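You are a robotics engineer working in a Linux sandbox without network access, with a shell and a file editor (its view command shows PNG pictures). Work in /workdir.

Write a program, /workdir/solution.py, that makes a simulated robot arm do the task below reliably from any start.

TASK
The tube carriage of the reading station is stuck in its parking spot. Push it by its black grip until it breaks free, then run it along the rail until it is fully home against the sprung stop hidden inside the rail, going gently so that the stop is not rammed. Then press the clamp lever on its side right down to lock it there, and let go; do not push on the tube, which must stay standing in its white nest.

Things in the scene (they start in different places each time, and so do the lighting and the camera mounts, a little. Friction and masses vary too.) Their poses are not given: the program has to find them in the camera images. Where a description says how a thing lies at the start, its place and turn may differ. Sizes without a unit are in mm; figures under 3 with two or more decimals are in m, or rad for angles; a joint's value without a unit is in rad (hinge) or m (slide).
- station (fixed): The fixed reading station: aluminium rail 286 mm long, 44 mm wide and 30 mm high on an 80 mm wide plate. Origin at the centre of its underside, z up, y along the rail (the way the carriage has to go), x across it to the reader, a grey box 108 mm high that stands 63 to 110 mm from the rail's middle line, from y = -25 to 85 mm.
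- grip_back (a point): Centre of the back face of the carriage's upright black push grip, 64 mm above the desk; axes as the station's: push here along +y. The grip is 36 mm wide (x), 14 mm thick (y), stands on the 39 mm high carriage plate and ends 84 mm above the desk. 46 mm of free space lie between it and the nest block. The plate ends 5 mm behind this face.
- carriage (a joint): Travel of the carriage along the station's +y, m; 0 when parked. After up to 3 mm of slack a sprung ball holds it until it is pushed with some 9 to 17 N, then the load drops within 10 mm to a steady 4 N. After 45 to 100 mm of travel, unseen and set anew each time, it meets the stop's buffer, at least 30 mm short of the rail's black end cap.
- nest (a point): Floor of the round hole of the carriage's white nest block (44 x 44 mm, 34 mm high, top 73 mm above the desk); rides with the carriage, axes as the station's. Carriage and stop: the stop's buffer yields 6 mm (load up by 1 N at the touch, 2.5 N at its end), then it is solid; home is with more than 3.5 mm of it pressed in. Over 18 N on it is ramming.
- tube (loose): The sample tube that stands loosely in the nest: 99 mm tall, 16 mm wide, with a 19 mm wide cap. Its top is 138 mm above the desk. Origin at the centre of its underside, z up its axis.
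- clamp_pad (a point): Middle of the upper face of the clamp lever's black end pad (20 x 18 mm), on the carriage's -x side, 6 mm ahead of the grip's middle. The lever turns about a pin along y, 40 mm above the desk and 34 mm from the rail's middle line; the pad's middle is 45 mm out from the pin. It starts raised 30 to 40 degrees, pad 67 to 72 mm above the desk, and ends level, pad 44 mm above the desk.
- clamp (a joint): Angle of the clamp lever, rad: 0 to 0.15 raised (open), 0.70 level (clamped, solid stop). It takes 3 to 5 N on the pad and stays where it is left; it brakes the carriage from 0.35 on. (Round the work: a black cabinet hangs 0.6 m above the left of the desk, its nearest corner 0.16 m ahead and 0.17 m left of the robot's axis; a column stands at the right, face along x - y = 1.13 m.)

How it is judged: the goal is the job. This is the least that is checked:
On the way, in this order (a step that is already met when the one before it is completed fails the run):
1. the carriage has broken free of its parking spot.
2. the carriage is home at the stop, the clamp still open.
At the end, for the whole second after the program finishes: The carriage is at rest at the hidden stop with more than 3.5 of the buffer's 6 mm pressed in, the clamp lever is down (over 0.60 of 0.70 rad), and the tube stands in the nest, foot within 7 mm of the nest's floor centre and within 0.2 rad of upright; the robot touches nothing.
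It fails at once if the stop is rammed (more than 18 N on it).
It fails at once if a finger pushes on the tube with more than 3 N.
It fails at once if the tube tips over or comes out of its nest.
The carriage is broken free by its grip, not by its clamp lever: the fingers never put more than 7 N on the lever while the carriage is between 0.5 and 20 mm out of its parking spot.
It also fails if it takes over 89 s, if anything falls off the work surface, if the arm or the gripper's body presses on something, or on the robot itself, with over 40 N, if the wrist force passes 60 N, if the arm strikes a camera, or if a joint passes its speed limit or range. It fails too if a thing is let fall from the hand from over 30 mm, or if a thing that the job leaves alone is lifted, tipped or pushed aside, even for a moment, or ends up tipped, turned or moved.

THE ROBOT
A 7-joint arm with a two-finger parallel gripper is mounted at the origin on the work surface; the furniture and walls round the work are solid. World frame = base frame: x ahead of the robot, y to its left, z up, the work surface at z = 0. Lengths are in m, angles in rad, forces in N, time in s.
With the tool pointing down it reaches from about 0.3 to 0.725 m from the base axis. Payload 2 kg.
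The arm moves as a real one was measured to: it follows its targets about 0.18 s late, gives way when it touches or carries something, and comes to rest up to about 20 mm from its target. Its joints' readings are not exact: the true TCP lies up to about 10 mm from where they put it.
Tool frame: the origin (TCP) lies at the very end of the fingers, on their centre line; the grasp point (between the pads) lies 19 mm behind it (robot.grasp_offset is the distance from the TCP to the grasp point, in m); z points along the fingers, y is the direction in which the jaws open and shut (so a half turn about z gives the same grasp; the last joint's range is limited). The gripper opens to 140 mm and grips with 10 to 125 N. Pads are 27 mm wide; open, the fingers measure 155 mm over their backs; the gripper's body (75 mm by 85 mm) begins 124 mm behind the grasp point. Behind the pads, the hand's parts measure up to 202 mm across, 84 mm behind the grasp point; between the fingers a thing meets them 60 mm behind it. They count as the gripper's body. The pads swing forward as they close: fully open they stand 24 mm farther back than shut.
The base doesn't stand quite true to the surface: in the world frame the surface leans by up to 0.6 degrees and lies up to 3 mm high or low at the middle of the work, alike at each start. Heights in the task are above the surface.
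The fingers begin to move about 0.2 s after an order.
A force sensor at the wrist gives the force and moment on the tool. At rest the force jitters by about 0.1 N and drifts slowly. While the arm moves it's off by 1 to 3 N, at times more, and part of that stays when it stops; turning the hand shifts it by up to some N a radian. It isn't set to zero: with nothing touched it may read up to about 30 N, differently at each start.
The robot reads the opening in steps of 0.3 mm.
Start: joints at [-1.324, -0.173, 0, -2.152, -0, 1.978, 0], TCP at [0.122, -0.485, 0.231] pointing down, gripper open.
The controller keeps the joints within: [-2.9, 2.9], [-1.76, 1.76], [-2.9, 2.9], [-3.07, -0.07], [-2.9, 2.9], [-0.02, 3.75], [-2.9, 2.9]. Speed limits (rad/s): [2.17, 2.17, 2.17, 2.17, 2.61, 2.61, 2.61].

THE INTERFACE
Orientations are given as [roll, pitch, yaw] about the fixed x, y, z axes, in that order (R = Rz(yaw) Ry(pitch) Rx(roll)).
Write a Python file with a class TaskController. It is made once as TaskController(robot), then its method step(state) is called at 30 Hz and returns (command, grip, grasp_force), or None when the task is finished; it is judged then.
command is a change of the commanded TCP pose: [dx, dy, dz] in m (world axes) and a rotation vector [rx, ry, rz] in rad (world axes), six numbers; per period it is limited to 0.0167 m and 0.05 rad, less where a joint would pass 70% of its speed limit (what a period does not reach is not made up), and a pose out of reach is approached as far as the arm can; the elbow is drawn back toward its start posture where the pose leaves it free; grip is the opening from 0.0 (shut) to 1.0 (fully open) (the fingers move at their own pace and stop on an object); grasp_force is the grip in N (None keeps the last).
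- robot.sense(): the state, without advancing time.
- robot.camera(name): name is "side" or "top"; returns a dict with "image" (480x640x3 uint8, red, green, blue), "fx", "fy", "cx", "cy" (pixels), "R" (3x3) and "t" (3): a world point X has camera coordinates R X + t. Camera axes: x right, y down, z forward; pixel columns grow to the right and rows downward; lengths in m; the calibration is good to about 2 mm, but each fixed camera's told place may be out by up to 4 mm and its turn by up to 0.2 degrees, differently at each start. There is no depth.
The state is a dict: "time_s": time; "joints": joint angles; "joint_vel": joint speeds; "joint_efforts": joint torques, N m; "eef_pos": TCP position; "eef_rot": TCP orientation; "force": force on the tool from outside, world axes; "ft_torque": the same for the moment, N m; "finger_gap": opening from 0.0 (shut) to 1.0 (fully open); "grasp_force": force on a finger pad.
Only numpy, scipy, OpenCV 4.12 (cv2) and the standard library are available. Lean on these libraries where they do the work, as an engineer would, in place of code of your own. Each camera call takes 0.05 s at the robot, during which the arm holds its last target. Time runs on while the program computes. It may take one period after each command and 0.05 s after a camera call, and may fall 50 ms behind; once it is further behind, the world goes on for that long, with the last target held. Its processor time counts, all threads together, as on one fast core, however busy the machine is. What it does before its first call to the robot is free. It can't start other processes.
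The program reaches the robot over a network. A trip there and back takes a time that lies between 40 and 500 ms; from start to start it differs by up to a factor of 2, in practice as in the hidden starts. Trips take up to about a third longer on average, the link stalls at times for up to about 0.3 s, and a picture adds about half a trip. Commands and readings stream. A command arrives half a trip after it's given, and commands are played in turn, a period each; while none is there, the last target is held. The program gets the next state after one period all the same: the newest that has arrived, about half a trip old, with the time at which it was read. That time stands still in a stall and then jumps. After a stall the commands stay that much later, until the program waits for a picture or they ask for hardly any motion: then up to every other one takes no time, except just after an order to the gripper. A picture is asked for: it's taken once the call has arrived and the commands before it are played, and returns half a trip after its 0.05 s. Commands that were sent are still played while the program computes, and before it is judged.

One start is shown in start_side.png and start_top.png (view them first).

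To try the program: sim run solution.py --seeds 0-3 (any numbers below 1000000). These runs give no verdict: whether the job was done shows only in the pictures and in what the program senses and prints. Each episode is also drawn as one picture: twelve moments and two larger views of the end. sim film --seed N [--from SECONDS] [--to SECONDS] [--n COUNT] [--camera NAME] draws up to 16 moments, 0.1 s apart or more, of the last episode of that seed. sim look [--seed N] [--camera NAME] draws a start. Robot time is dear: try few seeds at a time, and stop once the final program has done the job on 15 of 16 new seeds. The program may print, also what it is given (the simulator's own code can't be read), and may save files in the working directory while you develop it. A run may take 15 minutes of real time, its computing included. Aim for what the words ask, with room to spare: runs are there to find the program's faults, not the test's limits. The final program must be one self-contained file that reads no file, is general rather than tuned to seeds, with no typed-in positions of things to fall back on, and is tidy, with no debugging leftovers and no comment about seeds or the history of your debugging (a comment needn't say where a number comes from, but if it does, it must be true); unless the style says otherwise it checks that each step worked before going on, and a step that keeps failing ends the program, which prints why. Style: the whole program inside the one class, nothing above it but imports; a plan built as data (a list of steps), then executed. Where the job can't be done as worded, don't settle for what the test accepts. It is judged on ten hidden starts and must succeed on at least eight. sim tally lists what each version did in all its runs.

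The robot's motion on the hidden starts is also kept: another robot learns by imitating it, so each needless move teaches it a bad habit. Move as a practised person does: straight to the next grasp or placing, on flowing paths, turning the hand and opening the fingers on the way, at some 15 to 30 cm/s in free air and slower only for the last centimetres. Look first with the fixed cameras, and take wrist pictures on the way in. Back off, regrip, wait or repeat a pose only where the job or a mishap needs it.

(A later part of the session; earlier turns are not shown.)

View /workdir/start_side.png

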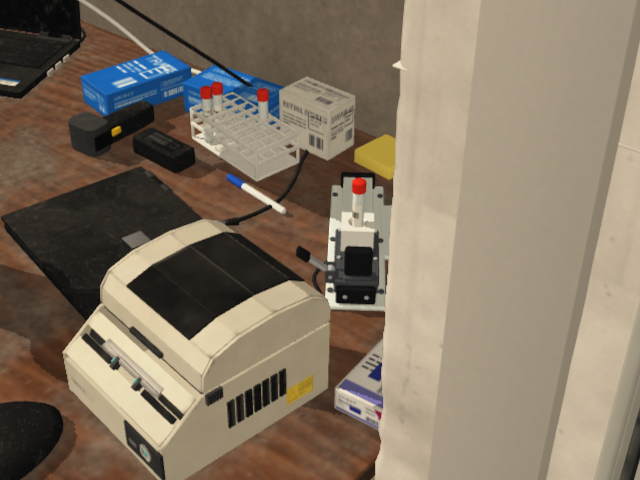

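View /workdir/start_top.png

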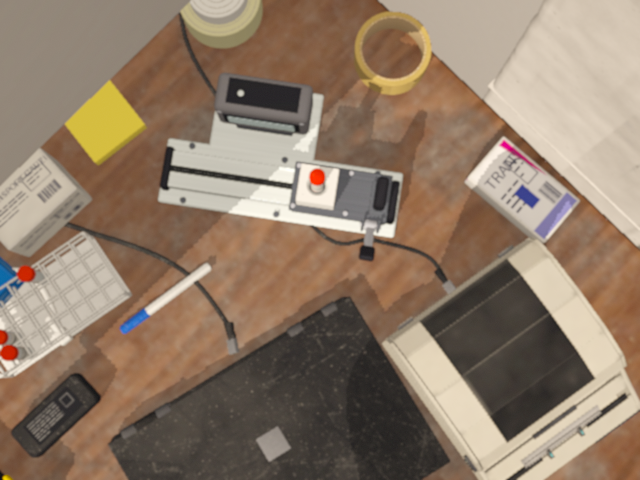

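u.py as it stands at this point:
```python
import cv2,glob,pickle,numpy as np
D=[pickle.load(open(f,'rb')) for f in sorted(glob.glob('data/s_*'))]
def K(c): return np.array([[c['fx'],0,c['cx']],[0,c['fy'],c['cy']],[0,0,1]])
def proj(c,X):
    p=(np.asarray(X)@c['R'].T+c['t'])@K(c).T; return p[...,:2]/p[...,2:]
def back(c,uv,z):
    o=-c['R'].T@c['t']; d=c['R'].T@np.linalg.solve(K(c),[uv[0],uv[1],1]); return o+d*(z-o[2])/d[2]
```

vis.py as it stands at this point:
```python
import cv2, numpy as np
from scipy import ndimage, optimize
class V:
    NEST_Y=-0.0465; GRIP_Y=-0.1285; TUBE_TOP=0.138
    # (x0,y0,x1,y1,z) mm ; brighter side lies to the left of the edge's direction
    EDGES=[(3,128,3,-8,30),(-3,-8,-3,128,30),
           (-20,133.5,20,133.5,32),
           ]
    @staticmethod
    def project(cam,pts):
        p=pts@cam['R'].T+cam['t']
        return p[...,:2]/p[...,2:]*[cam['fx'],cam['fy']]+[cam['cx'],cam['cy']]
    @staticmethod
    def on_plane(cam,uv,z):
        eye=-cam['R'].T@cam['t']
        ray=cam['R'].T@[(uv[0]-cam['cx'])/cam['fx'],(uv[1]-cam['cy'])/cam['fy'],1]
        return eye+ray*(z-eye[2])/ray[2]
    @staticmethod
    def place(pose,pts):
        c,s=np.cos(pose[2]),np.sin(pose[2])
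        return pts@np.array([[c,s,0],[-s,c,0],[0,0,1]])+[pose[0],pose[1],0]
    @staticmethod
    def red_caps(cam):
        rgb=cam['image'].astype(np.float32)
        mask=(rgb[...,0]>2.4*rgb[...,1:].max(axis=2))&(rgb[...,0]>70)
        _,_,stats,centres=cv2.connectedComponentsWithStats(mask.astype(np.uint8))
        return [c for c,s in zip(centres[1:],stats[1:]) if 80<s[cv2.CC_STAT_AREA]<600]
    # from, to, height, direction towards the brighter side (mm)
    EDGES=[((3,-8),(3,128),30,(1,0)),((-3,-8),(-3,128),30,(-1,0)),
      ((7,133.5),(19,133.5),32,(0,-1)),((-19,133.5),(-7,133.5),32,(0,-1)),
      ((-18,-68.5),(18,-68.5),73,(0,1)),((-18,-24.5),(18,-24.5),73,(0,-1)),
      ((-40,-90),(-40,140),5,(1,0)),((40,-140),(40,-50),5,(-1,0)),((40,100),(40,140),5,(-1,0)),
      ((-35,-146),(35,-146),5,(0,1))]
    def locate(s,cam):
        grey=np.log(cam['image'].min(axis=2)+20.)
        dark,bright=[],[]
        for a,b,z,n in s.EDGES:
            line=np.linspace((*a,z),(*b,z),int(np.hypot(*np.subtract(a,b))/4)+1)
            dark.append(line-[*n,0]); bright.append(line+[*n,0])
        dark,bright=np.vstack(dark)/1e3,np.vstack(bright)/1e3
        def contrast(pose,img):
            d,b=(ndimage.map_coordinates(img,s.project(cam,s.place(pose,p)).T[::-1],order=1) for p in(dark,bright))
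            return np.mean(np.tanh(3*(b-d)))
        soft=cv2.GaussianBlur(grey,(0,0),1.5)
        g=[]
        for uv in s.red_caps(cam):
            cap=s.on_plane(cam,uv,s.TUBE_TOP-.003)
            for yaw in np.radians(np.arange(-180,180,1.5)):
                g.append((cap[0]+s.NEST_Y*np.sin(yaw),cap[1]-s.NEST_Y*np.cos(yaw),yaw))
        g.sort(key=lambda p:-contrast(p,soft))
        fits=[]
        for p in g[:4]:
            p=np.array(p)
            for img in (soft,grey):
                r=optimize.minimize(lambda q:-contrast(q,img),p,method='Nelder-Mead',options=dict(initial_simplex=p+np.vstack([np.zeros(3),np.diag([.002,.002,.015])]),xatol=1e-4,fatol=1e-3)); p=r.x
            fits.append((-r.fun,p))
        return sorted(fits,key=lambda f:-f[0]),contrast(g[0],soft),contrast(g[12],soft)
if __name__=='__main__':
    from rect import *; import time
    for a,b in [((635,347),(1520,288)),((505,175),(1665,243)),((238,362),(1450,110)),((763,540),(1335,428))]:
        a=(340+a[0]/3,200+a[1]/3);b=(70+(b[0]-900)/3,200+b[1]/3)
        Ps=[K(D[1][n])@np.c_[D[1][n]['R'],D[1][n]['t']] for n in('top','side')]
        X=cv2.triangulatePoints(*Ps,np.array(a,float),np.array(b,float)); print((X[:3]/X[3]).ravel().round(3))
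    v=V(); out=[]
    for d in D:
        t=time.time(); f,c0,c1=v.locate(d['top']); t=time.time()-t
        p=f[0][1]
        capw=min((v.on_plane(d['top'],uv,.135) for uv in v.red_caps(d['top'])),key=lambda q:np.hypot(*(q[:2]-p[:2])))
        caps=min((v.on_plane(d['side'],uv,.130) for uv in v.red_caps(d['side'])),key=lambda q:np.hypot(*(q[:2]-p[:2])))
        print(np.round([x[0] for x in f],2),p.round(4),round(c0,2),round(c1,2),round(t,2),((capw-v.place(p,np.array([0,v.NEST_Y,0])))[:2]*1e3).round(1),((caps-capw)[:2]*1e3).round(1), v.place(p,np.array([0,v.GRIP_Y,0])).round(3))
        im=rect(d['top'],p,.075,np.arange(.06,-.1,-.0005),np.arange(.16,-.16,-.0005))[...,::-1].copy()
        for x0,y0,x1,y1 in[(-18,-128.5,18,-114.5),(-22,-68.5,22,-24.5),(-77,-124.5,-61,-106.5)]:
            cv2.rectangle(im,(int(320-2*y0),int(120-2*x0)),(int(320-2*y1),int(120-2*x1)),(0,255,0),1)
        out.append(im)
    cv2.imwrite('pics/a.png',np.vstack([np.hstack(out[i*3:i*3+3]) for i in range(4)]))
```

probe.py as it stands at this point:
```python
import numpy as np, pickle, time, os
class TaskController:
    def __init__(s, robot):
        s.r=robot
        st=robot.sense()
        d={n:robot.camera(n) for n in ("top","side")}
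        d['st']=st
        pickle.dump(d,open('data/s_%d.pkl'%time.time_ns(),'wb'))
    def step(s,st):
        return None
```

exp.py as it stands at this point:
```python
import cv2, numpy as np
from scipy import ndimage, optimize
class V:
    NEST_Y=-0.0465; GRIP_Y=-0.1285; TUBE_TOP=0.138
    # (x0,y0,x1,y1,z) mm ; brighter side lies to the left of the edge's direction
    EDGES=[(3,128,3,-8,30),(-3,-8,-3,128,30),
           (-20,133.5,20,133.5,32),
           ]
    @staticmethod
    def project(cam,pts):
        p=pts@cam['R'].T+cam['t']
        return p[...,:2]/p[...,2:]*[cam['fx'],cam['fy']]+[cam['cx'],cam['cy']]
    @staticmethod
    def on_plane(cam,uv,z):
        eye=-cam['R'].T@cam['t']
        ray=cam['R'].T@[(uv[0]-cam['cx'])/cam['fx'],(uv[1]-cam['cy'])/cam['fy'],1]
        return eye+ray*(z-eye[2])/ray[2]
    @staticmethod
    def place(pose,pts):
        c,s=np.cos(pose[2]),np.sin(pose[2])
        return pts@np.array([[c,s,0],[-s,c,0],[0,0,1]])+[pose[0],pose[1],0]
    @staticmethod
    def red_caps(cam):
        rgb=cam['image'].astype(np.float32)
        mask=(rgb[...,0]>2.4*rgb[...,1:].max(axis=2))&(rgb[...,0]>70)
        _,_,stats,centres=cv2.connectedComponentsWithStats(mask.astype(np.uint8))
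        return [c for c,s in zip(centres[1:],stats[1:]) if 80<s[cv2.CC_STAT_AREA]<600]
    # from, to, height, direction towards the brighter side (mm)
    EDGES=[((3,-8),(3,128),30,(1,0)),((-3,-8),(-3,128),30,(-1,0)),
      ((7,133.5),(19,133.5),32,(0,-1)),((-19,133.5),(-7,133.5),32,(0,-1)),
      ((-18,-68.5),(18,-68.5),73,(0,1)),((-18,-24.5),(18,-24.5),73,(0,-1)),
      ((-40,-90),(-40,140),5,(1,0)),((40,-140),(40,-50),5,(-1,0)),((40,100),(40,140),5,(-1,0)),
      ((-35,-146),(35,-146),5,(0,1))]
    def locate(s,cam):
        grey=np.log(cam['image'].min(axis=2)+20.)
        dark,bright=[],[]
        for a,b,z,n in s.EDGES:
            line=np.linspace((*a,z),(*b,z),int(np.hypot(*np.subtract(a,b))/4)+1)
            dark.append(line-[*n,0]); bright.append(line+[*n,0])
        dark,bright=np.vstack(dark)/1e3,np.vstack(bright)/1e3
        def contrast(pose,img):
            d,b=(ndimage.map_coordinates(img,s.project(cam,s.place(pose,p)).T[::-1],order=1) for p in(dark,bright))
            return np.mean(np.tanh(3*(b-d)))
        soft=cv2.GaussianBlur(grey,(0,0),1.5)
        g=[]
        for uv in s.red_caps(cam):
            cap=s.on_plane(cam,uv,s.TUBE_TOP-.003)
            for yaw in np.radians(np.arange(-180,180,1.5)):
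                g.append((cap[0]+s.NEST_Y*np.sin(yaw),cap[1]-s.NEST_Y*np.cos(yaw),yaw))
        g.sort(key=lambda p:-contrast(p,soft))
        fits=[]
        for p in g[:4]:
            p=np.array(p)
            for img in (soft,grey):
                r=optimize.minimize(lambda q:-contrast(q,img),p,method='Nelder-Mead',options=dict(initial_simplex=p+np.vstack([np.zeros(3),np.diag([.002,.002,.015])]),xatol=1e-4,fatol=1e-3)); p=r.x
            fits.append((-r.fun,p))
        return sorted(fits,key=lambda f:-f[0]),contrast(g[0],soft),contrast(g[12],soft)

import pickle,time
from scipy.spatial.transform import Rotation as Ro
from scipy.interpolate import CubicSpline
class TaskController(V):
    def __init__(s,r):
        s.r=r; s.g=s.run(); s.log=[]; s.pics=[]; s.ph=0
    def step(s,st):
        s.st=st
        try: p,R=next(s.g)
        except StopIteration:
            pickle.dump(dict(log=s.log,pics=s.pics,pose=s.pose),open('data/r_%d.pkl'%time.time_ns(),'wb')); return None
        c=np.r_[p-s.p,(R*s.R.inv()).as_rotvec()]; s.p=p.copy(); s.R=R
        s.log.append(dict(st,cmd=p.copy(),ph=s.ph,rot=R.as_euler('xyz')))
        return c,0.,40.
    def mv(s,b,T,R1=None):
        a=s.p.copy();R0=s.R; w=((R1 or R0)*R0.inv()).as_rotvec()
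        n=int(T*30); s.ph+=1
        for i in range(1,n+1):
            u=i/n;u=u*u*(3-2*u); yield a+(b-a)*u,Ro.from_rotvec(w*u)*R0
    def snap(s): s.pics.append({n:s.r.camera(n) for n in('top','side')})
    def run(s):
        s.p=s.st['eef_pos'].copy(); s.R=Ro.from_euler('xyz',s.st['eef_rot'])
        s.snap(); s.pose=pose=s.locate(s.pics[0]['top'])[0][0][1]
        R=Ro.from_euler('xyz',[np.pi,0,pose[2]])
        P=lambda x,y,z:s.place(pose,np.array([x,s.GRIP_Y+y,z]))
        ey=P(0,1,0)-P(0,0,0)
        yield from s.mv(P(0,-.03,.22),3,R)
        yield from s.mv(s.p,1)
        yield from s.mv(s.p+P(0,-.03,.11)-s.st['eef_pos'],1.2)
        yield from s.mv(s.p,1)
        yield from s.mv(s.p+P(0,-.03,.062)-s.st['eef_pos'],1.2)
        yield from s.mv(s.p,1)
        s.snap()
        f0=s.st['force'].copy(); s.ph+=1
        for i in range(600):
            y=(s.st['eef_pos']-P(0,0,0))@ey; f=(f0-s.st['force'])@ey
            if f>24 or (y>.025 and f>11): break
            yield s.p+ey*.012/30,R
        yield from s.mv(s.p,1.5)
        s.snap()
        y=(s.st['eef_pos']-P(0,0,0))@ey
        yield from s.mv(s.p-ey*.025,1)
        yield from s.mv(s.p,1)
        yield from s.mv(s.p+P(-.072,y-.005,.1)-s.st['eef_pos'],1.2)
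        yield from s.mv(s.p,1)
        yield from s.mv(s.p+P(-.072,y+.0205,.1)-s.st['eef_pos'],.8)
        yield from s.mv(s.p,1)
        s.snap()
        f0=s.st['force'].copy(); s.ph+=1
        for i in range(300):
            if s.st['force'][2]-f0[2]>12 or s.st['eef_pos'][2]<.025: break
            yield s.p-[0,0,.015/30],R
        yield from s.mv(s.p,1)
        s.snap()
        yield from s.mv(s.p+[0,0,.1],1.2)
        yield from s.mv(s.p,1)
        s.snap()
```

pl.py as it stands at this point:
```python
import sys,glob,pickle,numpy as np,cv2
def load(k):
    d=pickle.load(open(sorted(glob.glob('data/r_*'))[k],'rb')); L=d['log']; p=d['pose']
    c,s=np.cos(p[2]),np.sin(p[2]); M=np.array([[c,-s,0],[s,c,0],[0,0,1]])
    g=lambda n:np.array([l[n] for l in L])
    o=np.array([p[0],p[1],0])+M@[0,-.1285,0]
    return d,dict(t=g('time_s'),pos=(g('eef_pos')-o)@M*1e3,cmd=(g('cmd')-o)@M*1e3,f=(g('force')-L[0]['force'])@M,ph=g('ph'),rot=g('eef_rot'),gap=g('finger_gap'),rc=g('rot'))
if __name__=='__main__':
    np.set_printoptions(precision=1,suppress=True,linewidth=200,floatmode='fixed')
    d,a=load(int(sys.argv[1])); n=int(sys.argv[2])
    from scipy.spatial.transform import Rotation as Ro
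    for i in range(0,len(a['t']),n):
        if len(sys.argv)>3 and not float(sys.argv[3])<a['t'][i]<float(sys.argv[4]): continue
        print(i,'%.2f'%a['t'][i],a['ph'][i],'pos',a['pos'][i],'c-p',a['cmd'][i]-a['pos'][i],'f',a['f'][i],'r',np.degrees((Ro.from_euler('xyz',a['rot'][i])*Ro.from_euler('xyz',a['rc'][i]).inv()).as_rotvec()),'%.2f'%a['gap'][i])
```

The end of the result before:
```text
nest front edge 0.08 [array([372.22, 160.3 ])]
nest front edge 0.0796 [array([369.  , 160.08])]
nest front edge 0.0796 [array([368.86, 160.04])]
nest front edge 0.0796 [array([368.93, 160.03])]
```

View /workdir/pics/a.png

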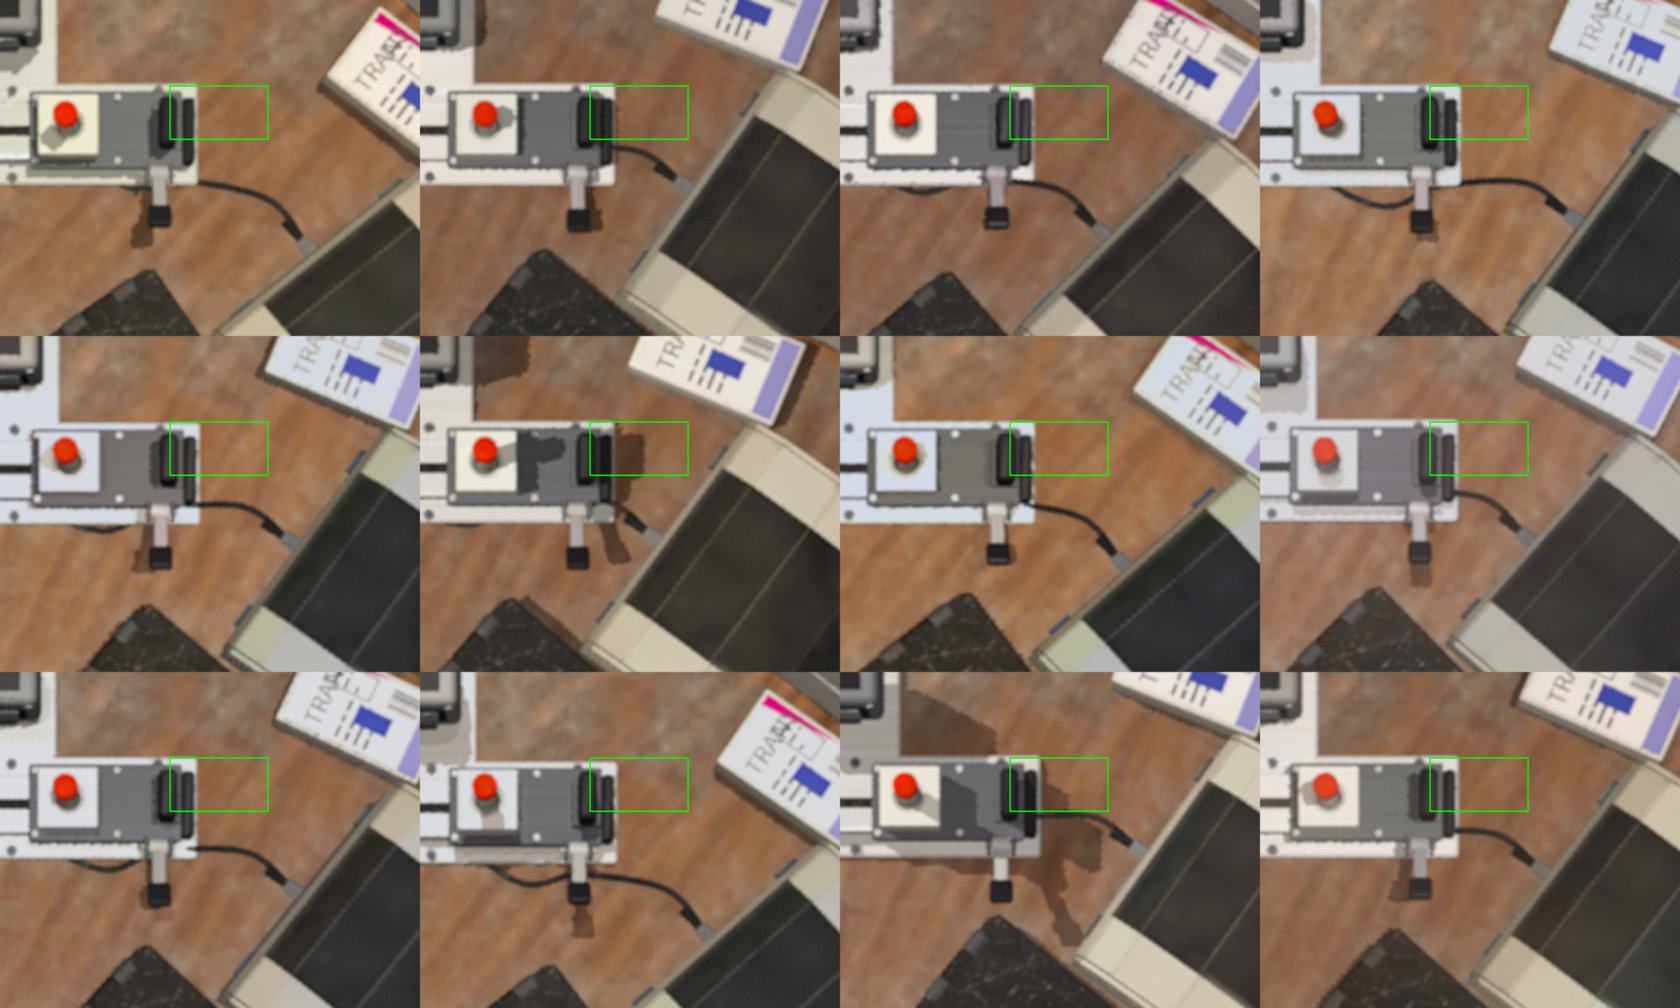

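```bash
cd /workdir; cat > solution.py <<'E'
from collections import deque

import cv2
import numpy as np
from scipy import interpolate, ndimage, optimize
from scipy.spatial.transform import Rotation


class TaskController:
    """Pushes the tube carriage home with the shut fingers, then presses its clamp lever down.

    The cameras give the station's pose; the grip, the stop and the end of the lever's stroke are
    found by feel. Positions are in the work frame: the station's axes, with the origin on the
    desk below the back face of the parked grip. Units are m, s, N and rad unless marked.
    """

    DT = 1 / 30
    TRIES = 3
    GRASP_FORCE = 40.0

    # The station, carriage parked.
    NEST_Y = 0.082
    CAP_Z = 0.130
    LEVER_PIN = (-0.034, 0.013, 0.040)
    LEVER_LENGTH = 0.045
    PAD_LEVEL_Z = 0.044
    TRAVEL_RANGE = (0.040, 0.115)
    # Edges seen from above, in mm: one end, other end, height, direction of the brighter side.
    EDGES = (
        ((3, 120), (3, 256), 30, (1, 0)),          # slot of the rail
        ((-3, 120), (-3, 256), 30, (-1, 0)),
        ((7, 262), (19, 262), 32, (0, -1)),        # end cap
        ((-19, 262), (-7, 262), 32, (0, -1)),
        ((-18, 60), (18, 60), 73, (0, 1)),         # nest block
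        ((-18, 104), (18, 104), 73, (0, -1)),
        ((-40, 38), (-40, 268), 5, (1, 0)),        # base plate
        ((40, -12), (40, 78), 5, (-1, 0)),
        ((40, 228), (40, 268), 5, (-1, 0)),
        ((-35, -17.5), (35, -17.5), 5, (0, 1)),
    )
    MIN_MATCH = 0.55

    # Where the fingertips go.
    FINGER_HALF = 0.008        # half the thickness of the shut fingers
    CRUISE_Z = 0.210           # above the things on the desk
    HOP_Z = 0.102              # above the grip and the raised lever
    PUSH_Z = 0.063
    STANDOFF = 0.019           # gap behind the grip on the way down

    # How they move.
    CRUISE_SPEED = 0.28
    ACCEL = 0.5
    TOUCH_SPEED = 0.035
    HOME_SPEED = 0.018
    PRESS_SPEED = 0.045
    TRIM_GAIN = 1.0            # 1/s
    TRIM_LIMIT = 0.025
    BUMP_FORCE = 12.0

    def __init__(self, robot):
        self.robot = robot
        # An action is a generator of commands that returns None if it worked, else the reason.
        # After a failure the plan goes on from the step named by "redo".
        self.plan = [
            dict(name="find station", action=self.find_station, redo="find station"),
            dict(name="touch grip", action=self.touch_grip, redo="touch grip"),
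            dict(name="break free", action=self.break_free, redo="touch grip"),
            dict(name="run home", action=self.run_home, redo="touch grip"),
            dict(name="press lever", action=self.press_lever, redo="press lever"),
            dict(name="let go", action=self.let_go, redo="press lever"),
        ]
        self.state = None
        self.pose = None                  # x, y and yaw of the work frame in the world
        self.side_shift = np.zeros(2)     # the side camera's error at the station, pixels
        self.ref = None                   # where the TCP should be
        self.trim = np.zeros(3)           # added to ref to make up for the arm's sag
        self.trail = deque(maxlen=36)     # the latest values of ref
        self.samples = deque(maxlen=30)   # the latest (time, position, force) readings
        self.force_zero = np.zeros(3)
        self.sent_pos = self.sent_rot = self.tool_rot = None
        self.parked_y = None              # TCP y when touching the parked grip
        self.travel = 0.0
        self.standoff = self.STANDOFF
        self.presses = 0
        self.commands = self.execute()

    def step(self, state):
        self.state = state
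        if self.pose is not None:
            self.record()
        return next(self.commands, None)

    def execute(self):
        names = [step["name"] for step in self.plan]
        failures = dict.fromkeys(names, 0)
        index = 0
        while index < len(self.plan):
            step = self.plan[index]
            problem = yield from step["action"]()
            if problem is None:
                index += 1
                continue
            failures[step["name"]] += 1
            print(f"{step['name']}: {problem}")
            if self.pose is not None:
                yield from self.withdraw()
            if failures[step["name"]] == self.TRIES:
                print(f"Giving up: '{step['name']}' failed {self.TRIES} times.")
                return
            index = names.index(step["redo"])
        print(f"Done: carriage clamped at the stop after {self.travel * 1e3:.0f} mm.")

    # ---------------------------------------------------------------- steps

    def find_station(self):
        top, side = self.robot.camera("top"), self.robot.camera("side")
        match, pose = self.fit_station(top)
        if match < self.MIN_MATCH:
            yield np.zeros(6), 1.0, None
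            return f"not found in the top picture (best match {match:.2f})"

        # Both cameras see the cap: across the side camera's view, share out their disagreement.
        expected = self.to_world(pose, [0, self.NEST_Y, self.CAP_Z])
        in_top, in_side = self.cap_near(top, expected), self.cap_near(side, expected)
        if in_top is not None and in_side is not None:
            cap = self.on_plane(top, in_top, self.CAP_Z)
            across = side["R"][0] * [1, 1, 0]
            shift = across * ((self.on_plane(side, in_side, self.CAP_Z) - cap) @ across) / 2
            pose[:2] += shift[:2]
            self.side_shift = in_side - self.project(side, cap + shift)

        self.pose = pose
        self.record()
        self.ref = self.position
        self.sent_pos = np.array(self.state["eef_pos"])
        self.sent_rot = self.tool_rot = Rotation.from_euler("xyz", self.state["eef_rot"])

    def touch_grip(self):
        """Come down behind the grip, jaws along the rail, and move on until it is felt."""
        touch_y = self.travel - self.FINGER_HALF
        y = touch_y - self.standoff
        way = [(0, y, self.HOP_Z), (0, y, self.PUSH_Z), (0, y + 0.010, self.PUSH_Z)]
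        if self.ref[2] > self.HOP_Z + 0.05:
            above = np.array([0, y + 0.008, self.CRUISE_Z])
            inbound = (self.ref - above) / np.linalg.norm(self.ref - above)
            way = [above + 0.07 * inbound, above, (0, y, self.CRUISE_Z - 0.06)] + way
        else:
            way.insert(0, (0, y, self.HOP_Z + 0.01))
        bearing = np.arctan2(self.pose[1], self.pose[0])
        yaw = self.pose[2] + np.pi * np.round((bearing - self.pose[2]) / np.pi)
        self.zero_force()
        if not (yield from self.glide(way, end_speed=self.TOUCH_SPEED, guarded=True,
                                      turn_to=Rotation.from_euler("xyz", [np.pi, 0, yaw]))):
            self.standoff += 0.008
            return "bumped into something on the way in"

        self.zero_force()
        while self.load[1] > -4.0:
            if self.position[1] > touch_y + 0.025:
                return "felt no grip where it was seen"
            if self.load[2] > self.BUMP_FORCE:
                self.standoff += 0.008
                return "came down on the carriage"
            yield self.command(self.ref + [0, self.TOUCH_SPEED * self.DT, 0], trim=True)
        if np.any(np.abs(self.position - [0, touch_y, self.PUSH_Z]) > [0.015, 0.022, 0.015]):
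            return "touched something away from the grip's back"
        self.parked_y = self.position[1] - self.travel

    def break_free(self):
        """Load the grip, the slower the harder it holds, as the arm springs on when it gives."""
        while self.position[1] - self.parked_y < 0.025:
            push = -self.load[1]
            if push > 26.0:
                return f"still stuck at {push:.0f} N"
            speed = np.interp(push, [5.0, 11.0], [self.HOME_SPEED, 0.011])
            yield self.command(self.ref + [0, speed * self.DT, 0])

    def run_home(self):
        """Push on until the carriage stands still under more than its friction and the buffer."""
        shortest, longest = self.TRAVEL_RANGE
        while not self.blocked([0, 1, 0], 9.0):
            if self.position[1] - self.parked_y > longest:
                return "met no stop within the carriage's travel"
            yield self.command(self.ref + [0, self.HOME_SPEED * self.DT, 0])
        self.travel = self.position[1] - self.parked_y
        if self.travel < shortest:
            return f"jammed after only {self.travel * 1e3:.0f} mm"

    def press_lever(self):
        """Hop over to the pad and press it along its arc until the lever is on its stop."""
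        x = -0.070 + (0.0, 0.009, -0.009)[self.presses % 3]
        y = self.parked_y + self.travel + self.FINGER_HALF + self.LEVER_PIN[1] - 0.001
        self.presses += 1
        way = [(x, y, self.HOP_Z + 0.006), (x, y, self.HOP_Z - 0.010), (x, y, self.HOP_Z - 0.022)]
        if self.position[2] < self.PUSH_Z + 0.020:
            back = self.position[1] - 0.016
            way = [(0, back, self.PUSH_Z), (-0.015, back, self.PUSH_Z + 0.025),
                   (x + 0.015, back + 0.012, self.HOP_Z + 0.006)] + way
        yield from self.glide(way, end_speed=self.PRESS_SPEED)

        self.zero_force()
        while not self.blocked([0, 0, -1], 8.0):
            if self.position[2] < self.PAD_LEVEL_Z - 0.017:
                return "missed the pad"
            z = self.ref[2]
            speed = np.interp(z, [0.035, 0.050], [0.020, self.PRESS_SPEED])
            outward = np.interp(z, [0.035, 0.070], [0.009, 0.0])
            yield self.command([x - outward, y, z - speed * self.DT])
        if self.position[2] > self.PAD_LEVEL_Z + 0.016:
            return f"stopped too high, at {self.position[2] * 1e3:.0f} mm"

    def let_go(self):
        """Lift off and check the result in the side picture."""
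        x, y, _ = self.position
        yield from self.glide([(x, y, self.PAD_LEVEL_Z + 0.015), (x, y, self.HOP_Z + 0.025)],
                              trim=False)
        side = self.robot.camera("side")
        cap = self.to_world(self.pose, [0, self.NEST_Y + self.travel, self.CAP_Z])
        if self.cap_near(side, cap) is None:
            print("The tube's cap is not to be seen above the nest: hidden, or the tube has moved.")
        rise = self.lever_rise(side)
        if rise > 0.3:
            return f"the lever still looks raised by {rise:.2f} rad"

    def withdraw(self):
        """Take the load off the fingers and lift them clear."""
        x, y, z = self.position
        if z < self.HOP_Z or np.linalg.norm(self.load) > self.BUMP_FORCE / 2:
            back = 0.010 if x > self.LEVER_PIN[0] else 0.0
            yield from self.glide([(x, y - back, z + 0.005),
                                   (x, y - back, max(z, self.HOP_Z) + 0.020)], trim=False)
        for _ in range(self.trail.maxlen):
            yield self.command(self.ref)

    # ---------------------------------------------------------------- motion

    def command(self, ref, trim=False):
        """The command that takes the TCP to ref.

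        The trim integrates the hand's distance from the path just travelled, so the delays of
        the arm and the link do not count as an error.
        """
        self.ref = np.array(ref, float)
        self.trail.append(self.ref)
        if trim:
            gaps = np.array(self.trail) - self.position
            gap = gaps[np.argmin(np.linalg.norm(gaps, axis=1))]
            self.trim = np.clip(self.trim + self.TRIM_GAIN * self.DT * gap,
                                -self.TRIM_LIMIT, self.TRIM_LIMIT)
        target = self.to_world(self.pose, self.ref + self.trim)
        change = np.r_[target - self.sent_pos, (self.tool_rot * self.sent_rot.inv()).as_rotvec()]
        self.sent_pos, self.sent_rot = target, self.tool_rot
        return change, 0.0, self.GRASP_FORCE

    def glide(self, way, end_speed=0.0, turn_to=None, guarded=False, trim=True):
        """Follow a spline with the given control points; False if a guarded move met something."""
        points = np.vstack([self.ref, way])
        knots = np.r_[0, 0, np.linspace(0, 1, len(points) - 1), 1, 1]
        spline = interpolate.BSpline(knots, points, 2)
        u = np.linspace(0, 1, 400)
        path, d1, d2 = spline(u), spline(u, 1), spline(u, 2)
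        steps = np.linalg.norm(np.diff(path, axis=0), axis=1)
        length = np.r_[0, np.cumsum(steps)]

        # As fast as the bends, the start and the end allow.
        radius = np.linalg.norm(d1, axis=1) ** 3 / (np.linalg.norm(np.cross(d1, d2), axis=1) + 1e-12)
        limit = np.clip(np.sqrt(self.ACCEL * radius), 0.02, self.CRUISE_SPEED)
        limit[0], limit[-1] = 0.0, end_speed
        speed = np.sqrt(np.min(limit ** 2 + 2 * self.ACCEL * np.abs(length[:, None] - length), axis=1))
        times = np.r_[0, np.cumsum(2 * steps / (speed[1:] + speed[:-1]))]

        start_rot = self.tool_rot
        for t in np.linspace(0, times[-1], int(np.ceil(times[-1] / self.DT)) + 1)[1:]:
            if guarded and np.linalg.norm(self.load) > self.BUMP_FORCE:
                return False
            if turn_to is not None:
                share = (1 - np.cos(np.pi * min(t / (0.7 * times[-1]), 1.0))) / 2
                self.tool_rot = (turn_to * start_rot.inv()) ** share * start_rot
            yield self.command(spline(np.interp(t, times, u)), trim=trim)
        return True

    # ---------------------------------------------------------------- touch

    def record(self):
        """Keep the newest reading, in the work frame."""
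        if not self.samples or self.state["time_s"] > self.samples[-1][0]:
            turn = Rotation.from_euler("z", -self.pose[2])
            position = turn.apply(self.state["eef_pos"] - np.r_[self.pose[:2], 0])
            self.samples.append((self.state["time_s"], position, turn.apply(self.state["force"])))

    @property
    def position(self):
        return self.samples[-1][1]

    @property
    def load(self):
        """Force on the tool since the last zeroing, lightly smoothed."""
        return np.mean([s[2] for s in list(self.samples)[-3:]], axis=0) - self.force_zero

    def zero_force(self):
        self.force_zero = np.median([s[2] for s in list(self.samples)[-10:]], axis=0)

    def blocked(self, direction, force):
        """Whether the hand stands still against this force, or is pushing much harder."""
        push = -self.load @ direction
        now = self.samples[-1][0]
        then, was, _ = next((s for s in reversed(self.samples) if now - s[0] >= 0.2), self.samples[0])
        speed = (self.position - was) @ direction / (now - then)
        return (push > force and speed < 0.004) or (push > force + 4.0 and speed < 0.020)

    # ---------------------------------------------------------------- vision

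    @staticmethod
    def to_world(pose, points):
        c, s = np.cos(pose[2]), np.sin(pose[2])
        return np.asarray(points) @ np.array([[c, s, 0], [-s, c, 0], [0, 0, 1]]) + [pose[0], pose[1], 0]

    @staticmethod
    def project(camera, points):
        seen = points @ camera["R"].T + camera["t"]
        return seen[..., :2] / seen[..., 2:] * [camera["fx"], camera["fy"]] + [camera["cx"], camera["cy"]]

    @staticmethod
    def on_plane(camera, pixel, z):
        """The world point at height z that a pixel shows."""
        eye = -camera["R"].T @ camera["t"]
        ray = camera["R"].T @ [(pixel[0] - camera["cx"]) / camera["fx"],
                               (pixel[1] - camera["cy"]) / camera["fy"], 1]
        return eye + ray * (z - eye[2]) / ray[2]

    @staticmethod
    def sample(picture, pixels):
        return ndimage.map_coordinates(picture, np.moveaxis(pixels, -1, 0)[::-1], order=1, mode="nearest")

    @staticmethod
    def red_caps(camera):
        """Centres of the red blobs of about a cap's size, at the strictest threshold that shows them."""
        rgb = camera["image"].astype(np.float32)
        redness = rgb[..., 0] / (rgb[..., 1:].max(axis=2) + 10)
        caps = []
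        for threshold in (2.2, 1.9, 1.6):
            _, _, stats, centres = cv2.connectedComponentsWithStats((redness > threshold).astype(np.uint8))
            for (_, _, width, height, area), centre in zip(stats[1:], centres[1:]):
                if (120 < area < 500 and area > 0.6 * width * height
                        and all(np.linalg.norm(centre - cap) > 10 for cap in caps)):
                    caps.append(centre)
        return caps

    def cap_near(self, camera, point):
        """Pixel of the cap seen at about this world point, or None."""
        expected = self.project(camera, point)
        return next((cap for cap in self.red_caps(camera) if np.linalg.norm(cap - expected) < 16), None)

    def fit_station(self, camera):
        """Turn the station's edges about every red cap and refine the best: (match, pose)."""
        dark, bright = [], []
        for start, end, z, side in self.EDGES:
            count = int(np.hypot(*np.subtract(end, start)) / 4) + 1
            line = np.linspace((*start, z), (*end, z), count)
            dark.append(line - (*side, 0))
            bright.append(line + (*side, 0))
        pairs = np.array([np.vstack(dark), np.vstack(bright)]) / 1e3
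        sharp = np.log(camera["image"].min(axis=2) + 20.0)
        soft = cv2.GaussianBlur(sharp, (0, 0), 1.5)

        def mismatch(pose, picture):
            low, high = self.sample(picture, self.project(camera, self.to_world(pose, pairs)))
            return -np.mean(np.tanh(3 * (high - low)))

        caps = [self.on_plane(camera, cap, self.CAP_Z) for cap in self.red_caps(camera)]
        guesses = [np.array([x + self.NEST_Y * np.sin(yaw), y - self.NEST_Y * np.cos(yaw), yaw])
                   for x, y, _ in caps for yaw in np.radians(np.arange(-180, 180, 1.5))]
        guesses.sort(key=lambda pose: mismatch(pose, soft))
        spread = np.vstack([np.zeros(3), np.diag([0.002, 0.002, 0.012])])
        best = (0.0, None)
        for pose in guesses[:3]:
            for picture in (soft, sharp):
                fit = optimize.minimize(mismatch, pose, args=(picture,), method="Nelder-Mead",
                                        options=dict(initial_simplex=pose + spread, xatol=1e-4, fatol=1e-3))
                pose = fit.x
            if -fit.fun > best[0]:
                best = (-fit.fun, pose)
        return best

    def lever_rise(self, camera):
        """The lever's angle above level: where a bright stem ends in a black pad."""
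        angles = np.linspace(-0.1, 0.75, 18)
        outward = np.c_[-np.cos(angles), np.zeros_like(angles), np.sin(angles)]
        radii = self.LEVER_LENGTH + np.array([-0.026, -0.021, -0.016, -0.005, 0.0, 0.005])
        points = np.add(self.LEVER_PIN, [0, self.travel, 0]) + radii[:, None, None] * outward
        pixels = self.project(camera, self.to_world(self.pose, points)) + self.side_shift
        picture = cv2.GaussianBlur(np.log(camera["image"].max(axis=2) + 20.0), (0, 0), 1.5)
        shade = self.sample(picture, pixels)
        return angles[np.argmax(shade[:3].mean(axis=0) - shade[3:].mean(axis=0))]
E
cat > mk.py <<'E'
# wraps the solution with logging only
import sys
src=open('solution.py').read()
for a in sys.argv[1:]:
    o,n=a.split('=>'); assert o in src,o; src=src.replace(o,n)
src=src.replace('class TaskController:','class Base:')+'''
import pickle,time
class Rb:
    def __init__(s,r): s.r=r; s.pics=[]
    def camera(s,n):
        c=s.r.camera(n); s.pics.append((n,c)); return c
class TaskController(Base):
    def __init__(s,r):
        super().__init__(Rb(r)); s.log=[]; s.ph=0
        for i,p in enumerate(s.plan):
            def w(f=p['action'],i=i):
                s.ph=i; return f()
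            p['action']=w
    def step(s,st):
        c=super().step(st)
        if s.pose is not None: s.log.append(dict(st,cmd=s.sent_pos.copy(),ph=s.ph,rot=s.sent_rot.as_euler('xyz'),ref=s.ref.copy(),trim=s.trim.copy(),load=s.load))
        if c is None:
            n='data/r_%d.pkl'%time.time_ns(); print(n)
            pickle.dump(dict(log=s.log,pics=s.robot.pics,pose=s.pose,travel=s.travel,parked=s.parked_y,shift=s.side_shift),open(n,'wb'))
        return c
'''
open('dev.py','w').write(src)
E
sed -i 's/+M@\[0,-.1285,0\]//' pl.py
python3 - <<'E'
from u import *; from solution import TaskController as T; import time
class R:
    def __init__(s,d): s.d=d
    def camera(s,n): return s.d[n]
for d in D:
    t=T(R(d)); t0=time.time(); t.step(d['st']); t0=time.time()-t0
    print(t.pose.round(4),t.side_shift.round(1),len(t.red_caps(d['top'])),len(t.red_caps(d['side'])),'rise %.2f'%t.lever_rise(d['side']),round(t0,2), round(t.fit_station(d['top'])[0],2))
E
python3 mk.py; sim run dev.py --seeds 5; python3 pl.py -1 4
```

```text
[ 0.6451 -0.1446 -0.0653] [2.5 2.5] 1 3 rise 0.65 0.35 0.88
[ 0.6116 -0.1924 -0.3462] [-1.5 -0.2] 2 3 rise -0.10 0.42 0.88
[ 0.638  -0.1946 -0.1725] [0.8 0.5] 2 2 rise 0.70 0.29 0.87
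[ 0.6423 -0.1653 -0.3289] [1.2 0.5] 1 3 rise 0.60 0.27 0.89
[ 0.6278 -0.1793 -0.3314] [-0.5 -2.1] 2 3 rise 0.60 0.28 0.9
[ 0.6149 -0.2163 -0.3225] [-1.2 -2.5] 2 2 rise 0.40 0.28 0.88
[ 0.6303 -0.1705 -0.114 ] [1.2 1.5] 2 3 rise 0.70 0.28 0.89
[ 0.62   -0.191  -0.2342] [ 0.8 -2.5] 2 3 rise -0.10 0.32 0.84
[ 0.6373 -0.1743 -0.2794] [-1.5 -1.1] 1 2 rise 0.55 0.25 0.9
[ 0.6556 -0.1688 -0.1175] [-3.5 -1.3] 3 3 rise 0.65 0.38 0.88
[ 0.6113 -0.1694 -0.3404] [ 1.9 -3.4] 2 3 rise 0.65 0.42 0.89
[ 0.6209 -0.1809 -0.3054] [-0.9 -3.1] 1 3 rise 0.70 0.35 0.85
seed 5: ran (14.99 s)
  peaks (forces smoothed over 0.04 s; joint_speed as a share of its limit): {'wrist_N': 13.93, 'joint_speed': 0.3}
  printed:
    Done: carriage clamped at the stop after 50 mm.
    data/r_1799216327387204939.pkl
seed 5 drawn, picture: /workdir/pics/film_14_5.png
1 run
0 0.00 1 pos [-379.6 -452.2  229.5] c-p [ 1.3  1.5 -0.1] f [0.0 0.0 0.0] r [ 0.0  0.0 -0.0] 1.00
4 0.62 1 pos [-379.6 -452.2  229.5] c-p [ 6.3  7.2 -0.3] f [0.0 0.0 0.1] r [ 0.0  0.0 -0.7] 1.00
8 0.77 1 pos [-379.6 -452.2  229.5] c-p [15.2 17.4 -0.8] f [-0.1  0.1 -0.1] r [ 0.0  0.0 -2.2] 1.00
12 0.88 1 pos [-378.9 -451.6  229.4] c-p [30.5 34.9 -1.4] f [-0.2 -0.1 -0.5] r [ 0.0  0.0 -4.3] 0.98
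16 1.02 1 pos [-374.1 -447.2  228.3] c-p [47.1 55.2 -1.4] f [-0.9 -0.6  0.6] r [ 0.1  0.1 -6.6] 0.72
20 1.16 1 pos [-364.0 -438.0  226.3] c-p [61.2 73.9 -0.4] f [-1.0 -0.9  1.4] r [ 0.3  0.3 -8.7] 0.48
24 1.29 1 pos [-347.1 -421.2  223.7] c-p [68.4 85.3  1.4] f [-0.5 -0.2  0.2] r [  0.5   0.6 -10.1] 0.25
28 1.43 1 pos [-322.6 -394.5  222.2] c-p [67.8 86.8  2.3] f [ 0.2 -0.8 -0.2] r [  0.7   0.8 -11.1] 0.01
32 1.55 1 pos [-301.4 -369.4  222.0] c-p [70.6 90.0  1.8] f [ 0.5  0.2 -0.8] r [  0.7   0.8 -12.6] 0.00
36 1.68 1 pos [-277.4 -339.8  222.0] c-p [70.6 88.5  0.9] f [ 0.1  0.9 -0.1] r [  0.6   0.9 -13.5] 0.00
40 1.83 1 pos [-251.4 -306.8  221.8] c-p [68.8 83.4  0.0] f [ 0.6 -0.1 -0.2] r [  0.4   0.9 -13.6] 0.00
44 1.97 1 pos [-230.6 -277.3  221.8] c-p [72.3 81.3 -1.1] f [ 0.0 -1.0  1.1] r [ -0.0   0.9 -14.1] 0.00
48 2.10 1 pos [-211.0 -247.5  221.0] c-p [77.7 78.9 -1.6] f [ 1.3 -0.4  1.2] r [ -0.5   0.8 -14.3] 0.00
52 2.21 1 pos [-194.1 -223.5  220.2] c-p [86.4 82.1 -2.2] f [-0.9  1.4  0.8] r [ -0.7   0.6 -14.7] 0.00
56 2.37 1 pos [-168.8 -191.8  219.0] c-p [86.7 77.2 -2.4] f [-1.4 -0.9 -0.0] r [ -0.5   0.3 -13.2] 0.00
60 2.50 1 pos [-144.8 -164.2  217.9] c-p [88.5 76.2 -2.7] f [-0.4 -0.9  0.8] r [ -0.1  -0.0 -11.8] 0.00
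64 2.62 1 pos [-120.7 -138.7  216.7] c-p [88.4 75.6 -2.7] f [-0.1  0.4  0.8] r [ 0.0 -0.3 -9.9] 0.00
68 2.76 1 pos [ -93.9 -112.3  214.9] c-p [79.9 68.0 -2.2] f [ 0.4 -0.6 -0.5] r [-0.0 -0.7 -7.0] 0.00
72 2.90 1 pos [-64.9 -84.8 212.9] c-p [63.0 52.4 -5.9] f [ 1.1 -0.5 -0.3] r [-0.1 -1.1 -3.3] 0.00
76 3.03 1 pos [-41.0 -60.4 210.8] c-p [ 45.9  33.3 -14.7] f [ 1.8 -0.5 -0.3] r [ 0.0 -1.2 -0.9] 0.00
80 3.17 1 pos [-21.7 -40.1 208.3] c-p [ 28.7  12.4 -29.9] f [ 0.9 -0.9  0.9] r [ 0.2 -1.1  0.4] 0.00
84 3.30 1 pos [ -7.8 -26.6 202.8] c-p [ 15.1  -3.8 -50.9] f [0.4 0.1 2.5] r [ 0.4 -1.2  0.9] 0.00
88 3.43 1 pos [ -2.0 -21.5 192.3] c-p [  9.4  -9.8 -73.7] f [-0.3 -0.8  0.7] r [ 0.7 -0.7  1.0] 0.00
92 3.56 1 pos [ -0.4 -22.6 177.7] c-p [  8.0  -8.8 -85.9] f [ 0.3 -0.8  0.9] r [ 1.0 -0.1  0.8] 0.00
96 3.68 1 pos [  4.3 -25.9 157.4] c-p [  2.8  -4.3 -83.6] f [0.4 0.4 0.9] r [ 1.1 -0.2  0.5] 0.00
100 3.83 1 pos [  7.0 -28.5 123.9] c-p [ -0.6   3.9 -57.8] f [ 0.3 -1.6 -1.3] r [ 1.1 -0.2  0.3] 0.00
104 3.97 1 pos [  6.4 -28.4  90.9] c-p [ -0.9   9.6 -25.4] f [ 0.5 -0.2 -1.1] r [1.3 0.1 0.4] 0.00
108 4.10 1 pos [  5.5 -26.9  71.0] c-p [-0.8 12.9 -5.4] f [-0.6 -1.2 -1.0] r [1.4 0.2 0.5] 0.00
112 4.22 1 pos [  4.9 -23.6  62.2] c-p [-0.8 14.6  3.5] f [ 0.3 -1.0 -0.8] r [1.3 0.3 0.7] 0.00
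116 4.37 1 pos [  4.7 -17.4  60.7] c-p [-1.3 13.2  5.3] f [ 0.7 -0.5  0.7] r [1.1 0.3 0.9] 0.00
120 4.48 1 pos [  4.9 -12.6  60.5] c-p [-2.1 13.0  5.9] f [-0.4 -0.1 -0.1] r [0.9 0.3 1.0] 0.00
124 4.63 1 pos [ 4.9 -9.0 60.3] c-p [-2.8 14.1  6.5] f [-0.0 -2.5  0.1] r [0.6 0.4 1.0] -0.00
128 4.77 1 pos [ 4.9 -8.8 60.3] c-p [-3.4 18.6  6.8] f [-0.6 -3.6  0.4] r [0.4 0.5 1.0] -0.00
132 4.90 1 pos [ 4.9 -8.5 60.4] c-p [-4.1 22.9  7.1] f [-0.8 -4.3  0.1] r [0.1 0.6 0.9] -0.00
136 5.02 1 pos [ 4.9 -7.1 60.4] c-p [-4.7 26.1  7.4] f [-0.3 -4.1 -0.2] r [-0.1  0.6  0.9] -0.00
140 5.17 2 pos [ 4.9 -6.0 60.5] c-p [-4.9 27.9  7.4] f [ 0.4 -6.9 -0.2] r [-0.4  0.7  0.8] -0.00
144 5.30 2 pos [ 4.9 -5.8 60.6] c-p [-4.9 29.9  7.3] f [ 0.6 -8.3 -0.7] r [-0.6  0.8  0.7] -0.00
148 5.43 2 pos [ 4.9 -5.7 60.6] c-p [-4.9 31.7  7.3] f [ 0.8 -9.6 -1.0] r [-0.9  0.8  0.6] -0.00
152 5.56 2 pos [ 4.9 -5.6 60.7] c-p [-4.9 33.4  7.2] f [  0.9 -10.3  -0.9] r [-1.1  0.9  0.6] -0.00
156 5.69 2 pos [ 4.9 -5.5 60.7] c-p [-4.9 34.9  7.2] f [  0.7 -10.8  -0.9] r [-1.3  0.9  0.6] -0.00
160 5.83 2 pos [ 4.9 -5.5 60.8] c-p [-4.9 36.4  7.1] f [  0.6 -11.5  -0.5] r [-1.5  1.0  0.6] -0.00
164 5.96 2 pos [ 4.9 -5.4 60.8] c-p [-4.9 37.9  7.1] f [  0.5 -11.6  -0.4] r [-1.6  1.0  0.6] -0.00
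168 6.10 2 pos [ 4.9 -5.4 60.8] c-p [-4.9 39.4  7.1] f [  0.5 -11.9  -0.4] r [-1.8  1.1  0.6] -0.00
172 6.23 2 pos [ 4.9 -5.4 60.9] c-p [-5.0 40.8  7.0] f [  0.3 -12.4  -0.4] r [-2.0  1.1  0.6] -0.00
176 6.37 2 pos [ 5.0 -5.4 60.9] c-p [-5.0 42.3  7.0] f [  0.4 -12.6  -0.4] r [-2.1  1.2  0.6] -0.00
180 6.48 2 pos [ 5.0 -5.4 60.9] c-p [-5.0 43.8  7.0] f [  0.4 -12.9  -0.4] r [-2.2  1.2  0.6] -0.00
184 6.62 2 pos [ 5.0 -5.4 60.9] c-p [-5.0 45.2  7.0] f [  0.4 -13.2  -0.3] r [-2.4  1.2  0.6] -0.00
188 6.77 2 pos [ 5.0 -5.4 60.9] c-p [-5.0 46.7  6.9] f [  0.3 -14.0  -0.1] r [-2.5  1.3  0.6] -0.00
192 6.90 2 pos [ 5.0 -5.1 61.0] c-p [-5.0 47.8  6.9] f [  0.4 -13.2  -0.6] r [-2.6  1.3  0.6] -0.00
196 7.03 2 pos [ 4.9 -0.4 61.0] c-p [-4.9 44.6  6.9] f [ 2.0 -8.3 -2.1] r [-2.5  1.2  0.7] -0.00
200 7.17 2 pos [ 4.9 16.3 60.8] c-p [-4.9 30.2  7.0] f [ 1.2 -4.4 -3.1] r [-1.7  0.7  0.9] -0.00
204 7.28 3 pos [ 4.8 25.8 60.9] c-p [-4.8 23.1  7.0] f [ 2.1 -4.0 -2.4] r [-1.5  0.5  1.1] -0.00
208 7.43 3 pos [ 4.8 30.3 61.0] c-p [-4.8 21.1  6.9] f [ 2.2 -4.1 -2.3] r [-1.3  0.5  1.1] -0.00
212 7.57 3 pos [ 4.7 31.1 61.0] c-p [-4.7 22.6  6.9] f [ 2.3 -4.4 -2.9] r [-1.3  0.4  1.1] -0.00
216 7.69 3 pos [ 4.7 32.5 61.0] c-p [-4.7 23.6  6.9] f [ 2.2 -4.8 -3.0] r [-1.2  0.4  1.1] -0.00
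220 7.83 3 pos [ 4.7 35.2 61.1] c-p [-4.7 23.3  6.8] f [ 2.1 -4.5 -3.0] r [-1.2  0.3  1.1] -0.00
224 7.96 3 pos [ 4.6 37.7 61.1] c-p [-4.6 23.2  6.8] f [ 2.6 -4.9 -3.1] r [-1.2  0.3  1.1] -0.00
228 8.08 3 pos [ 4.6 38.3 61.1] c-p [-4.6 25.0  6.8] f [ 2.7 -5.5 -2.1] r [-1.3  0.3  1.0] -0.00
232 8.23 3 pos [ 4.6 39.0 61.1] c-p [-4.6 26.7  6.8] f [ 2.6 -5.7 -1.9] r [-1.4  0.3  1.0] -0.00
236 8.36 3 pos [ 4.6 40.3 61.1] c-p [-4.6 27.9  6.8] f [ 3.0 -5.9 -1.8] r [-1.5  0.3  1.0] -0.00
240 8.49 3 pos [ 4.6 41.7 61.1] c-p [-4.6 28.8  6.8] f [ 3.1 -6.2 -2.4] r [-1.5  0.3  0.9] -0.00
244 8.63 3 pos [ 4.6 43.1 61.1] c-p [-4.6 29.8  6.8] f [ 3.2 -6.5 -2.5] r [-1.6  0.3  0.9] -0.00
248 8.77 3 pos [ 4.6 43.9 61.2] c-p [-4.6 31.4  6.7] f [ 3.3 -7.4 -2.2] r [-1.7  0.3  0.9] -0.00
252 8.90 3 pos [ 4.6 44.0 61.1] c-p [-4.6 33.7  6.8] f [ 3.2 -8.7 -1.4] r [-1.8  0.3  0.8] -0.00
256 9.03 3 pos [ 4.6 44.1 61.1] c-p [-4.6 36.0  6.8] f [ 3.1 -9.6 -1.1] r [-1.9  0.3  0.7] -0.00
260 9.17 4 pos [ 4.6 44.2 61.1] c-p [-5.1 36.1  6.9] f [  2.9 -10.1  -0.4] r [-2.0  0.3  0.7] -0.00
264 9.30 4 pos [ 4.6 44.3 61.2] c-p [-5.8 28.2  7.4] f [  2.9 -11.1  -0.4] r [-2.1  0.3  0.6] -0.00
268 9.43 4 pos [ 4.6 44.4 61.2] c-p [-7.3 11.0  9.0] f [  2.6 -11.7  -0.2] r [-2.1  0.4  0.6] -0.00
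272 9.55 4 pos [ 4.6 44.3 61.2] c-p [-10.4  -5.7  13.4] f [  2.4 -10.7  -0.1] r [-2.2  0.4  0.5] -0.00
276 9.68 4 pos [ 4.7 43.9 61.2] c-p [-14.8 -11.4  19.8] f [ 2.0 -7.0 -0.0] r [-2.2  0.4  0.5] -0.00
280 9.82 4 pos [ 4.7 43.3 61.3] c-p [-22.2 -10.0  29.0] f [ 0.3 -1.5 -0.9] r [-1.8  0.3 -0.1] -0.00
284 9.96 4 pos [ 3.9 40.8 63.7] c-p [-37.4  -3.8  38.6] f [-0.5  0.0 -0.7] r [-1.2  0.1 -0.5] -0.00
288 10.10 4 pos [ 2.2 33.4 70.5] c-p [-57.0  11.4  41.6] f [-0.1 -0.9  0.4] r [-1.1 -0.2 -0.7] -0.00
292 10.23 4 pos [-2.6 30.8 79.4] c-p [-65.2  24.5  35.8] f [ 1.0 -0.5 -0.5] r [-1.1 -0.4 -0.8] -0.00
296 10.37 4 pos [-13.8  32.2  90.5] c-p [-61.2  33.3  22.2] f [-0.2 -1.5  0.3] r [-1.0 -0.4 -0.7] -0.00
300 10.50 4 pos [-31.3  38.7 102.2] c-p [-45.9  29.3   3.4] f [-0.4 -0.5  0.7] r [-0.9 -0.4 -0.1] -0.00
304 10.62 4 pos [-47.5  48.1 109.7] c-p [-30.4  19.1 -17.3] f [-0.4 -0.2  0.1] r [-0.7 -0.3  0.7] -0.00
308 10.76 4 pos [-63.7  59.9 111.5] c-p [-14.5   6.9 -27.9] f [-0.3  1.2  0.2] r [-0.6  0.1  1.1] -0.00
312 10.89 4 pos [-72.5  65.7 106.1] c-p [ -5.7   1.1 -28.4] f [ 0.0 -0.2 -0.1] r [-0.5  0.5  1.3] -0.00
316 11.03 4 pos [-76.8  65.5  95.7] c-p [ -2.0   1.3 -24.1] f [-0.4 -0.3  1.7] r [-0.5  0.5  1.3] -0.00
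320 11.17 4 pos [-79.4  65.2  85.5] c-p [ -0.9   1.6 -19.8] f [-0.1 -0.3 -0.5] r [-0.4  0.5  1.3] -0.00
324 11.30 4 pos [-80.2  65.1  78.0] c-p [ -1.7   1.7 -18.3] f [-1.3 -0.0  3.3] r [-0.4  0.6  1.3] -0.00
328 11.42 4 pos [-82.1  64.9  75.3] c-p [ -1.3   1.9 -21.6] f [-2.2  0.2  4.2] r [-0.3  0.8  1.3] -0.00
332 11.57 4 pos [-83.8  64.9  72.3] c-p [ -1.0   1.9 -23.9] f [-2.0  0.4  4.0] r [-0.3  0.8  1.2] -0.00
336 11.70 4 pos [-86.3  64.8  67.4] c-p [  0.4   2.0 -23.1] f [-2.6  0.5  4.5] r [-0.2  0.8  1.2] -0.00
340 11.83 4 pos [-88.8  64.9  60.8] c-p [  1.9   1.9 -19.8] f [-2.5 -0.0  4.0] r [-0.2  0.9  1.2] -0.00
344 11.97 4 pos [-90.4  65.0  54.3] c-p [  3.1   1.8 -16.0] f [-2.6  0.3  3.7] r [-0.1  0.9  1.3] -0.00
348 12.09 4 pos [-91.0  65.1  49.4] c-p [  3.7   1.7 -13.8] f [-1.7  0.7  3.1] r [-0.1  0.8  1.3] -0.00
352 12.23 4 pos [-91.0  65.2  48.2] c-p [  3.8   1.6 -15.3] f [-4.2 -0.3  9.0] r [-0.1  0.8  1.3] -0.00
356 12.37 5 pos [-91.1  65.2  48.2] c-p [  3.5   1.6 -15.6] f [-3.8 -0.4  9.5] r [-0.1  0.8  1.3] -0.00
360 12.50 5 pos [-91.1  65.2  48.1] c-p [ 1.0  1.9 -7.6] f [-4.4 -0.5 11.1] r [-0.1  0.8  1.3] -0.00
364 12.63 5 pos [-91.1  65.2  48.0] c-p [-2.8  2.2  8.6] f [-5.0 -0.7 13.0] r [-0.1  0.8  1.3] 0.00
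368 12.76 5 pos [-91.1  65.2  48.1] c-p [-6.1  2.4 33.3] f [-4.9 -0.8 12.5] r [-0.1  0.8  1.3] 0.00
372 12.90 5 pos [-91.1  65.3  48.5] c-p [-7.8  2.5 57.7] f [-2.6 -0.8  4.7] r [-0.2  0.7  1.3] -0.00
376 13.03 5 pos [-90.3  65.4  50.5] c-p [-9.0  2.4 72.3] f [-0.7 -1.0 -1.2] r [-0.2  0.5  1.3] -0.00
380 13.17 5 pos [-89.0  65.7  62.5] c-p [-10.3   2.1  68.6] f [-0.6  0.1 -2.8] r [-0.3  0.1  1.3] -0.00
```

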